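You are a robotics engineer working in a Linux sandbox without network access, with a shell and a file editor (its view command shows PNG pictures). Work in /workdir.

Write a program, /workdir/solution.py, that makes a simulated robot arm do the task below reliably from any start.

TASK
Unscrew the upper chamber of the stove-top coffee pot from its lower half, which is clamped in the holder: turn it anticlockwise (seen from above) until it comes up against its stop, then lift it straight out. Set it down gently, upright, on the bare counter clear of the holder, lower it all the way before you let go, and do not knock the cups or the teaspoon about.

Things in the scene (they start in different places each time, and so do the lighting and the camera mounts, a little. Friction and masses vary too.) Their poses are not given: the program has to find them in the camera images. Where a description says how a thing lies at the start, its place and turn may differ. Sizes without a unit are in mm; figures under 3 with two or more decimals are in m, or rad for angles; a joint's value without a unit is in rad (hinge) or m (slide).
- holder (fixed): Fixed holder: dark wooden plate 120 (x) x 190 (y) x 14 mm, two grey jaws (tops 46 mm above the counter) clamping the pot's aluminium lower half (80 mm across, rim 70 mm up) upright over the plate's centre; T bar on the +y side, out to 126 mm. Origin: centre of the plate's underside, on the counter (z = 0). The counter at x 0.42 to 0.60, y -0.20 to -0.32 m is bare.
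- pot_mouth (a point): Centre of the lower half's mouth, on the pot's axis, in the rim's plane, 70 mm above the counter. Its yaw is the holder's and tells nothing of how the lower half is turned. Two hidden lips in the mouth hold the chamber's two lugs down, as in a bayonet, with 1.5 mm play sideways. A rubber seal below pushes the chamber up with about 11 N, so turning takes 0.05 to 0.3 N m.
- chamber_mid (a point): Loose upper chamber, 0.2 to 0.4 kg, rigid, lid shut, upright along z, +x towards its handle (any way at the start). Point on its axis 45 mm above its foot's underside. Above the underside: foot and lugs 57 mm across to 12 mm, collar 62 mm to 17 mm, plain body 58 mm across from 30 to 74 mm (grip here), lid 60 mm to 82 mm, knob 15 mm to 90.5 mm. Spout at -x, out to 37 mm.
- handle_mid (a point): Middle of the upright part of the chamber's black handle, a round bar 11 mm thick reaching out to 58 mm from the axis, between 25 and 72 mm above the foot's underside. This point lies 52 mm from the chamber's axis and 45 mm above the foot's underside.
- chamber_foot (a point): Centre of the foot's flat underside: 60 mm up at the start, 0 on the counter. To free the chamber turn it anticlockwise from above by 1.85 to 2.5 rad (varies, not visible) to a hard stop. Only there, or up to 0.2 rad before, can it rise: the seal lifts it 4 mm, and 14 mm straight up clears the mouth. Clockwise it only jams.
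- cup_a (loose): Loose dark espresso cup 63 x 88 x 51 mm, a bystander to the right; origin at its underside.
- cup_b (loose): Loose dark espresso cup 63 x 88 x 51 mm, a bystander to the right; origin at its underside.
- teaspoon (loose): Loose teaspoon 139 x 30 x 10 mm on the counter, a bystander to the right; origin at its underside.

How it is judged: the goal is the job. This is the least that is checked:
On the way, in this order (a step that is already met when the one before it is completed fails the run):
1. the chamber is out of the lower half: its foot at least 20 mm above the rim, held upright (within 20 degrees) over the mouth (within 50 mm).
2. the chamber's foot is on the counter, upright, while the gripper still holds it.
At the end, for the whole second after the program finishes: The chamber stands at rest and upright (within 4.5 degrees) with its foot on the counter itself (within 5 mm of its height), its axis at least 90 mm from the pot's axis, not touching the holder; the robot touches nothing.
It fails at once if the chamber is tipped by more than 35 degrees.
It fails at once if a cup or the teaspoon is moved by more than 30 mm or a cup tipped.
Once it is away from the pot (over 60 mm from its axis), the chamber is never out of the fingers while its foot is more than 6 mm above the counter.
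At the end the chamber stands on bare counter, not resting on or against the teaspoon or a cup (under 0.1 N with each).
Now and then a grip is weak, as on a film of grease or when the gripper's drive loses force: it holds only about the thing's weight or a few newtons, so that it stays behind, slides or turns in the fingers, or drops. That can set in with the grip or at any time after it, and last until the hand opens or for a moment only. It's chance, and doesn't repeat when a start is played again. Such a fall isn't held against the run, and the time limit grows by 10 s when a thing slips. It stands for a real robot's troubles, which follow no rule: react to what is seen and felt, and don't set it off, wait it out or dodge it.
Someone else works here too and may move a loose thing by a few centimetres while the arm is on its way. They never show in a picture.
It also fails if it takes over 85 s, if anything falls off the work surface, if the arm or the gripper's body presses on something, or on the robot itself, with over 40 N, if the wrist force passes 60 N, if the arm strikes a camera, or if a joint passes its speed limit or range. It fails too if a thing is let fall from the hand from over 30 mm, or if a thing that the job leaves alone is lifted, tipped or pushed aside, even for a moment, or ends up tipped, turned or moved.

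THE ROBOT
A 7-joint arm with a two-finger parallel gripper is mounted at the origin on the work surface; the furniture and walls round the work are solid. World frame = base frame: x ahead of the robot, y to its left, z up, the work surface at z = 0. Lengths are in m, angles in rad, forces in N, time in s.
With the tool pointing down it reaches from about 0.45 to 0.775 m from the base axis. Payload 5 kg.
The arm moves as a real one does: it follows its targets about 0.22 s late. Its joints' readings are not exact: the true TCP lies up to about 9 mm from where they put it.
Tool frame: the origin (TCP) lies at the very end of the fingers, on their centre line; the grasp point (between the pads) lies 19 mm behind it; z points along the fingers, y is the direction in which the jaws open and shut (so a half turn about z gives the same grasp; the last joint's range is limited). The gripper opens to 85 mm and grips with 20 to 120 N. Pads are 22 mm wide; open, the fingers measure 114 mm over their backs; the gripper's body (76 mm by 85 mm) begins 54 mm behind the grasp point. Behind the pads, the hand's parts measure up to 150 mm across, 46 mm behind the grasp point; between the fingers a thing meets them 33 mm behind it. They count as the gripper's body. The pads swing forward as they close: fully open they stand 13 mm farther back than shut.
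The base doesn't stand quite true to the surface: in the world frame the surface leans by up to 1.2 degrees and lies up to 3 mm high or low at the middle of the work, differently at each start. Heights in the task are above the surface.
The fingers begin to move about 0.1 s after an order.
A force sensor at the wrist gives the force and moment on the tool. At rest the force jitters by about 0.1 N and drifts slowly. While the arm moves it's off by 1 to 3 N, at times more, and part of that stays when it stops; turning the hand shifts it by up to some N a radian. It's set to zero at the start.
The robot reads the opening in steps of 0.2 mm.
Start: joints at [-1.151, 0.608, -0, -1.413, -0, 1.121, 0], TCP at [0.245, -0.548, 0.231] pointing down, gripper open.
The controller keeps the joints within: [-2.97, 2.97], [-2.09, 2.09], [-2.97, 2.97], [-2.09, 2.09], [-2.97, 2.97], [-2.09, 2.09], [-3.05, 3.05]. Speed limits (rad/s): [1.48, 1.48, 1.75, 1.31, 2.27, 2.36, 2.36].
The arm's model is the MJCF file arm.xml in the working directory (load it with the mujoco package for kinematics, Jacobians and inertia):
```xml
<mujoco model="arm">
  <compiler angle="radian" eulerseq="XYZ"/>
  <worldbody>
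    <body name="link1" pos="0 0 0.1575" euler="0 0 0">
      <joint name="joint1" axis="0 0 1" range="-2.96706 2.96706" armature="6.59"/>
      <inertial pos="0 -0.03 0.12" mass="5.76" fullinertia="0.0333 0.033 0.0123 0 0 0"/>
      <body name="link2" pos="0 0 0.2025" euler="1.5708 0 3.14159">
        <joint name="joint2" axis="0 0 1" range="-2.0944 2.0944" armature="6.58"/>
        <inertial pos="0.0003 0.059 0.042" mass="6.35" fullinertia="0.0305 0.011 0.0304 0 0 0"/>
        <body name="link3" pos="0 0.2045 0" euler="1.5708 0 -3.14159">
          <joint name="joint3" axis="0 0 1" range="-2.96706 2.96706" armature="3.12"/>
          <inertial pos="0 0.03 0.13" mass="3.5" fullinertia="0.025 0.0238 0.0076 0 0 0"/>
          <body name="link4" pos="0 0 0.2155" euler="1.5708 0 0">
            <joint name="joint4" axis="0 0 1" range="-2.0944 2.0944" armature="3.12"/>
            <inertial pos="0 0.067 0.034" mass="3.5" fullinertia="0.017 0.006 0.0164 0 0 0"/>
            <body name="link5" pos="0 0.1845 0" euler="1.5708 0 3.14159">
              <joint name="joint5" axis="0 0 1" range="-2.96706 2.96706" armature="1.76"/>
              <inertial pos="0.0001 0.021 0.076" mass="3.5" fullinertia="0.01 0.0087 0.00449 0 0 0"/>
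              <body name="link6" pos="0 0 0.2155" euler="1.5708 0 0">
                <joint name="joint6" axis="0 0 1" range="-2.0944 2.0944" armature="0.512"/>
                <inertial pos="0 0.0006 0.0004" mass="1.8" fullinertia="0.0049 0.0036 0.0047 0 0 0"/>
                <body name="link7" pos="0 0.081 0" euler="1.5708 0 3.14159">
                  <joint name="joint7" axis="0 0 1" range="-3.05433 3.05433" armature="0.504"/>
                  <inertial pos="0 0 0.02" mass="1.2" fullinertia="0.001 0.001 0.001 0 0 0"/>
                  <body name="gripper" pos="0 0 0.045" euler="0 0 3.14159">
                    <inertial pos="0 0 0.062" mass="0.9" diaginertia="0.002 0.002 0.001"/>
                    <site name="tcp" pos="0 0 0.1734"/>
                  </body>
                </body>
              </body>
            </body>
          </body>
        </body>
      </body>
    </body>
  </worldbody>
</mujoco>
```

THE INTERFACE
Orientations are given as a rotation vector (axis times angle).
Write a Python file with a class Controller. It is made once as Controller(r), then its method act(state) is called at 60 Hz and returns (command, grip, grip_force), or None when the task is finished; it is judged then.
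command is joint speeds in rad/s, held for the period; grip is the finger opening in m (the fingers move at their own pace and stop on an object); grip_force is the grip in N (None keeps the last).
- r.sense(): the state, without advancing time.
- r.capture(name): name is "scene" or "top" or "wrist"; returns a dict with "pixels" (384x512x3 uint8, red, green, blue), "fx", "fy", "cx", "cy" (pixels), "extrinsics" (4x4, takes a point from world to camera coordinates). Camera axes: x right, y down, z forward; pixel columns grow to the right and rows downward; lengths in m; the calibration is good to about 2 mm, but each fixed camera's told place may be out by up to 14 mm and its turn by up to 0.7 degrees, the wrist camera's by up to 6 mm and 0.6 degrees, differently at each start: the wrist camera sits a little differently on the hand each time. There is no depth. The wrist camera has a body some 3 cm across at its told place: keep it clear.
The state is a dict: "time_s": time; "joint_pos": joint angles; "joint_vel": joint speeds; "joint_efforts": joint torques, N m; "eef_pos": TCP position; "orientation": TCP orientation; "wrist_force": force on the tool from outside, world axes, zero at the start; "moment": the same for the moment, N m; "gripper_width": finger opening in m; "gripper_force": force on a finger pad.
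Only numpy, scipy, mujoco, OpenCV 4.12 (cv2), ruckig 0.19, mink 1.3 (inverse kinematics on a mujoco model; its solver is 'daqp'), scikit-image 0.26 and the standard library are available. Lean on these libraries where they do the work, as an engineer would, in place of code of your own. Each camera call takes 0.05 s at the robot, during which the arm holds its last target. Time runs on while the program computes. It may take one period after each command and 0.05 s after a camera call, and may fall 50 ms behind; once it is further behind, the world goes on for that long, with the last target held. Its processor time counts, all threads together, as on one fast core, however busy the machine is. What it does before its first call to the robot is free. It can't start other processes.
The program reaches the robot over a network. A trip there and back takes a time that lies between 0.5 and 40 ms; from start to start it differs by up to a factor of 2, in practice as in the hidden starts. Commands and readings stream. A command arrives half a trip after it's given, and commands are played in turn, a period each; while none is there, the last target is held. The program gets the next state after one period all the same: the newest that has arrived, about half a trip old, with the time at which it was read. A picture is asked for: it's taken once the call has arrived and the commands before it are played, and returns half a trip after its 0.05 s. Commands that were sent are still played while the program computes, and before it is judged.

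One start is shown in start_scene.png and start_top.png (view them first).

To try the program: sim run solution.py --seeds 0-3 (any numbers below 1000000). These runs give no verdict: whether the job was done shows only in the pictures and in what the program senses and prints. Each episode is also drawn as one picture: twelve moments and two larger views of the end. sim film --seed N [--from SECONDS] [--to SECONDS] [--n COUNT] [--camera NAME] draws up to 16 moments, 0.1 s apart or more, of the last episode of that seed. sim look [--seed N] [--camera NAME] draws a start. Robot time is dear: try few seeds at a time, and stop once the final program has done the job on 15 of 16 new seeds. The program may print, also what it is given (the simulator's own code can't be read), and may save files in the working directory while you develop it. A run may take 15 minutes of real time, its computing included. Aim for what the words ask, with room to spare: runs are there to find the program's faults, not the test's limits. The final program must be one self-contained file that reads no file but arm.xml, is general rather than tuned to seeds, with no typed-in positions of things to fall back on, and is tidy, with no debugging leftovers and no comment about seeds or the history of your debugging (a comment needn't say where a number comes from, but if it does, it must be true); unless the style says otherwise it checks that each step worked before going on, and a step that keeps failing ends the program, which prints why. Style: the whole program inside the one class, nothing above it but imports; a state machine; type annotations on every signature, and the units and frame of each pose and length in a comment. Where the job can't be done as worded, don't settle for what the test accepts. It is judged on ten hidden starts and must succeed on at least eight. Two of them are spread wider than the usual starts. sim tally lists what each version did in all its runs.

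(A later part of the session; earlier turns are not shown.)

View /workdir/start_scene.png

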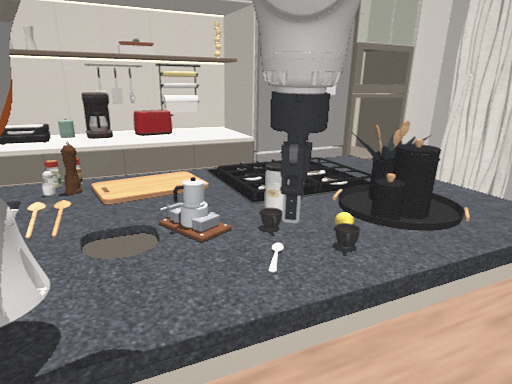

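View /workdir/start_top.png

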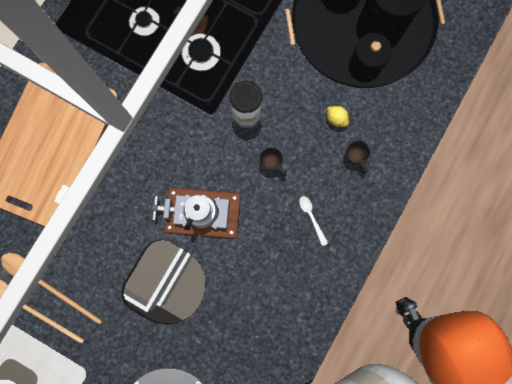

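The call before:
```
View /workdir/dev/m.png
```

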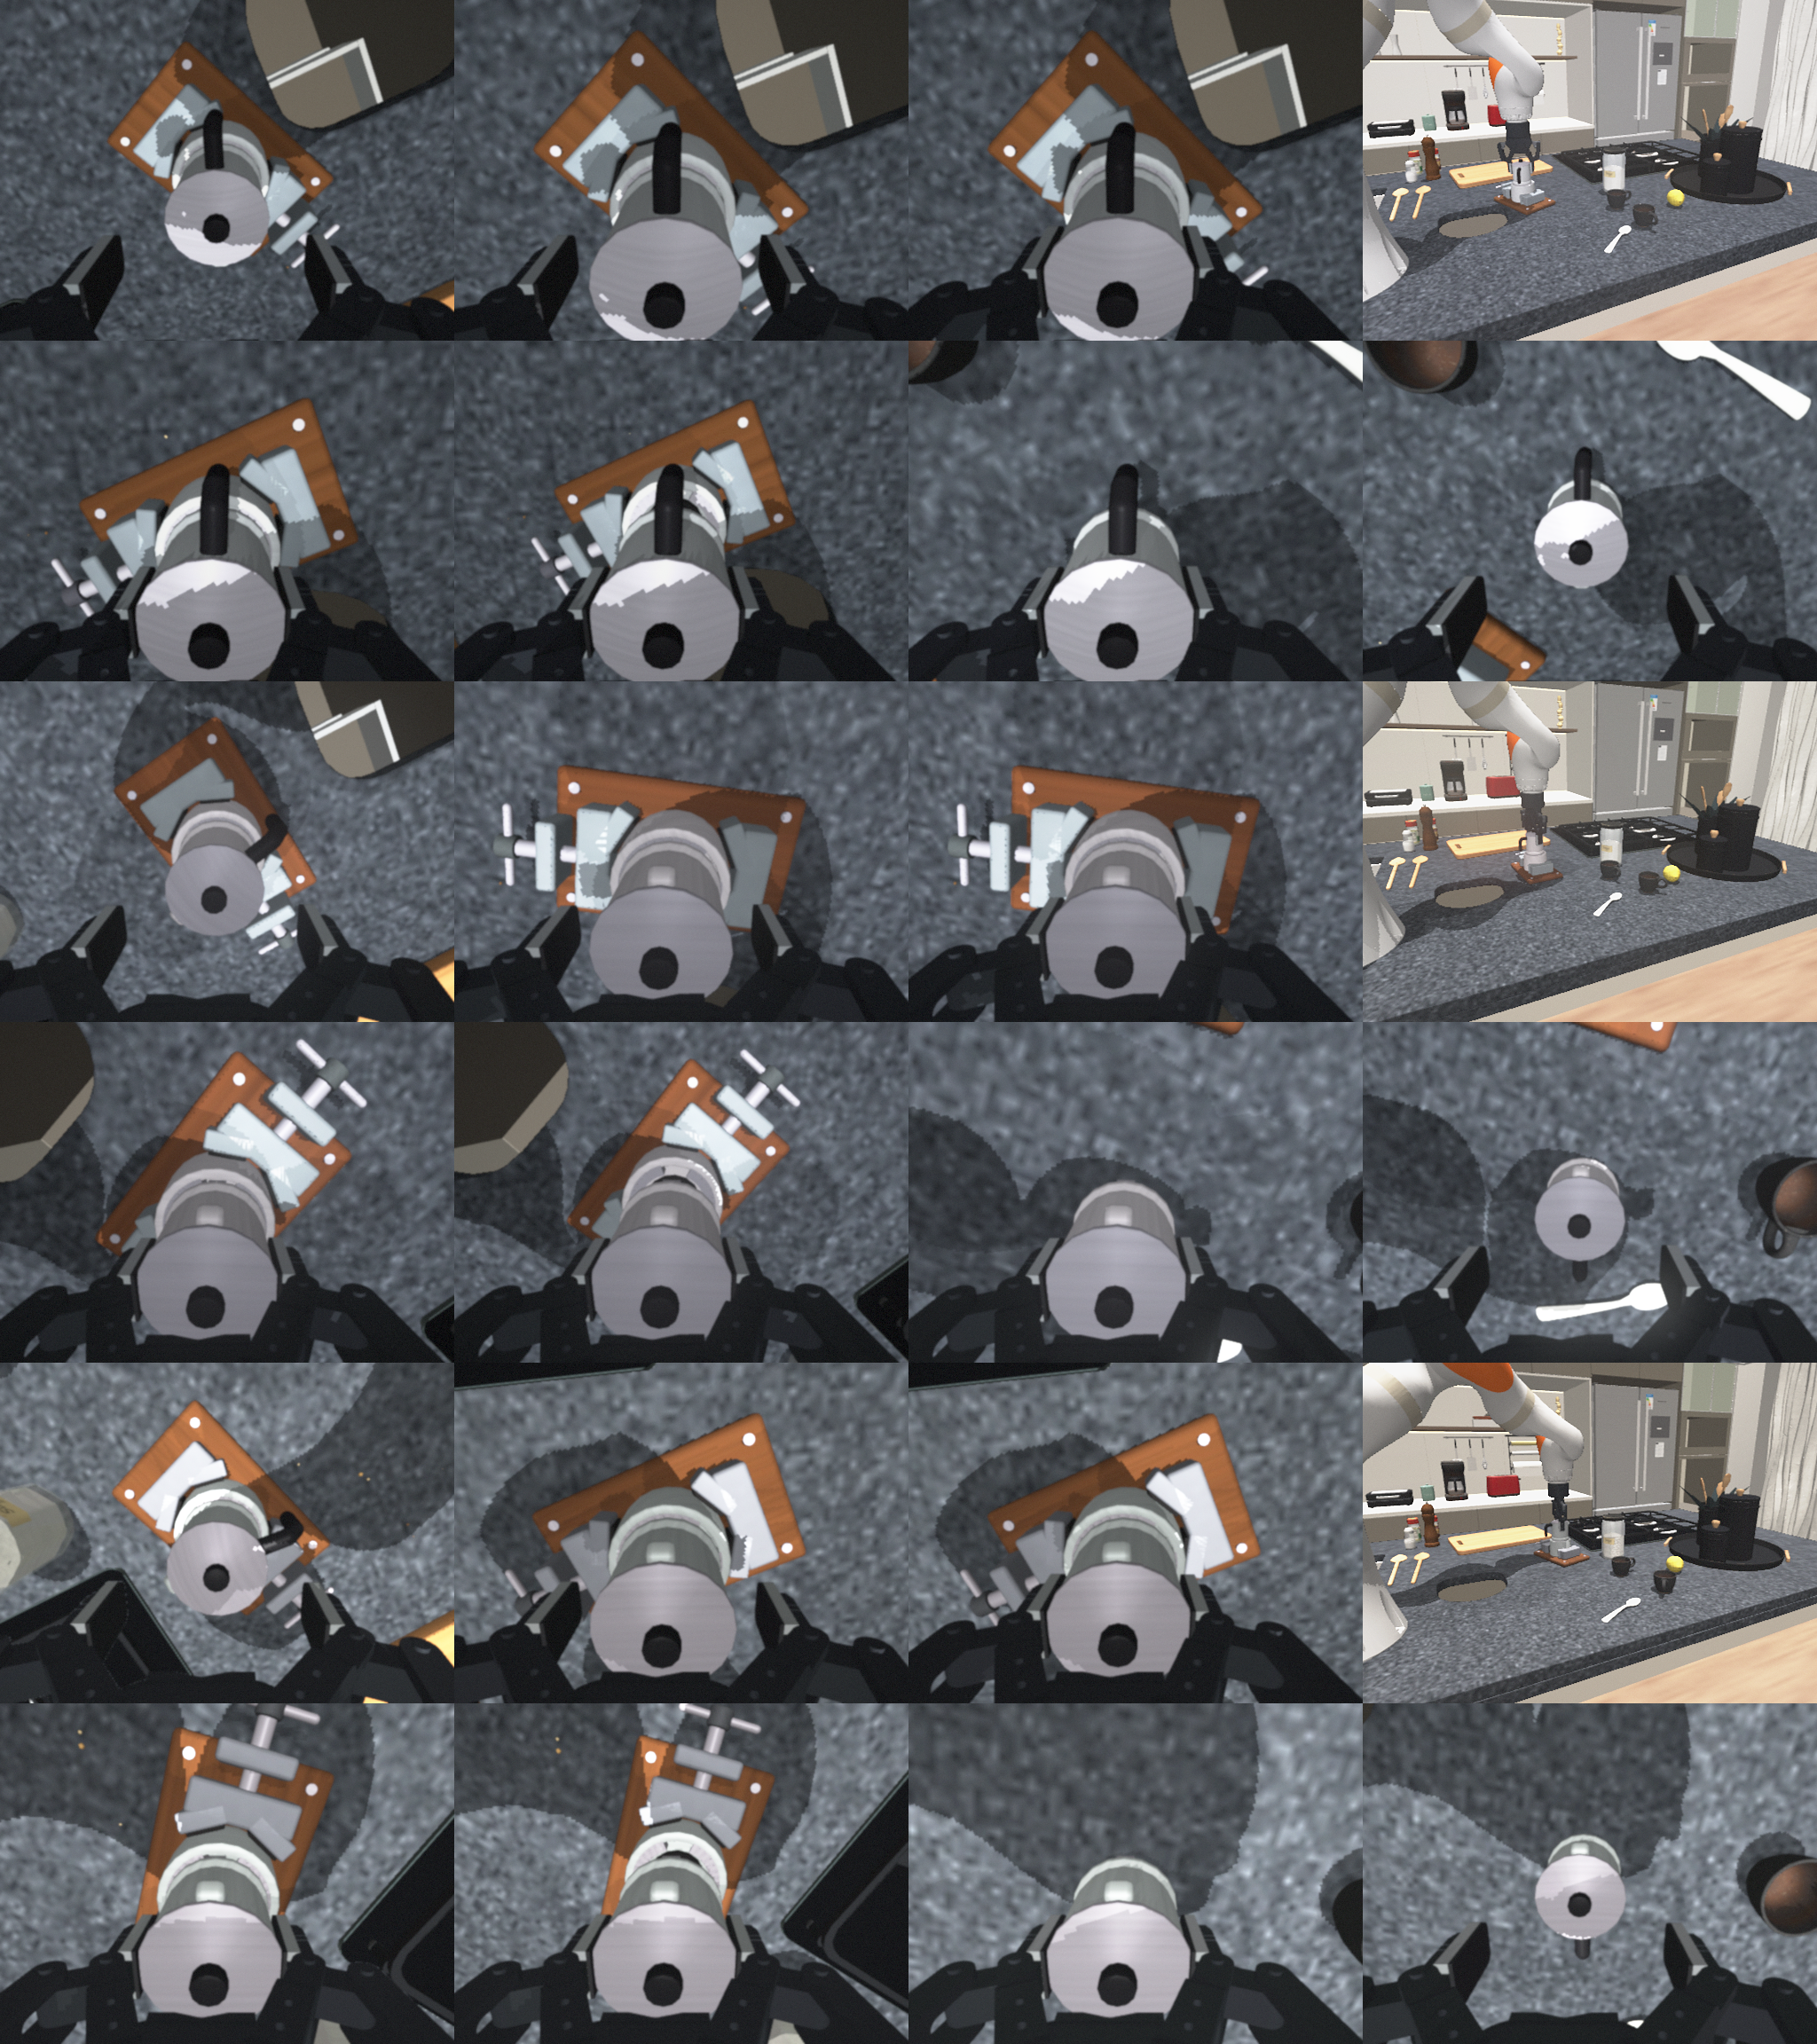

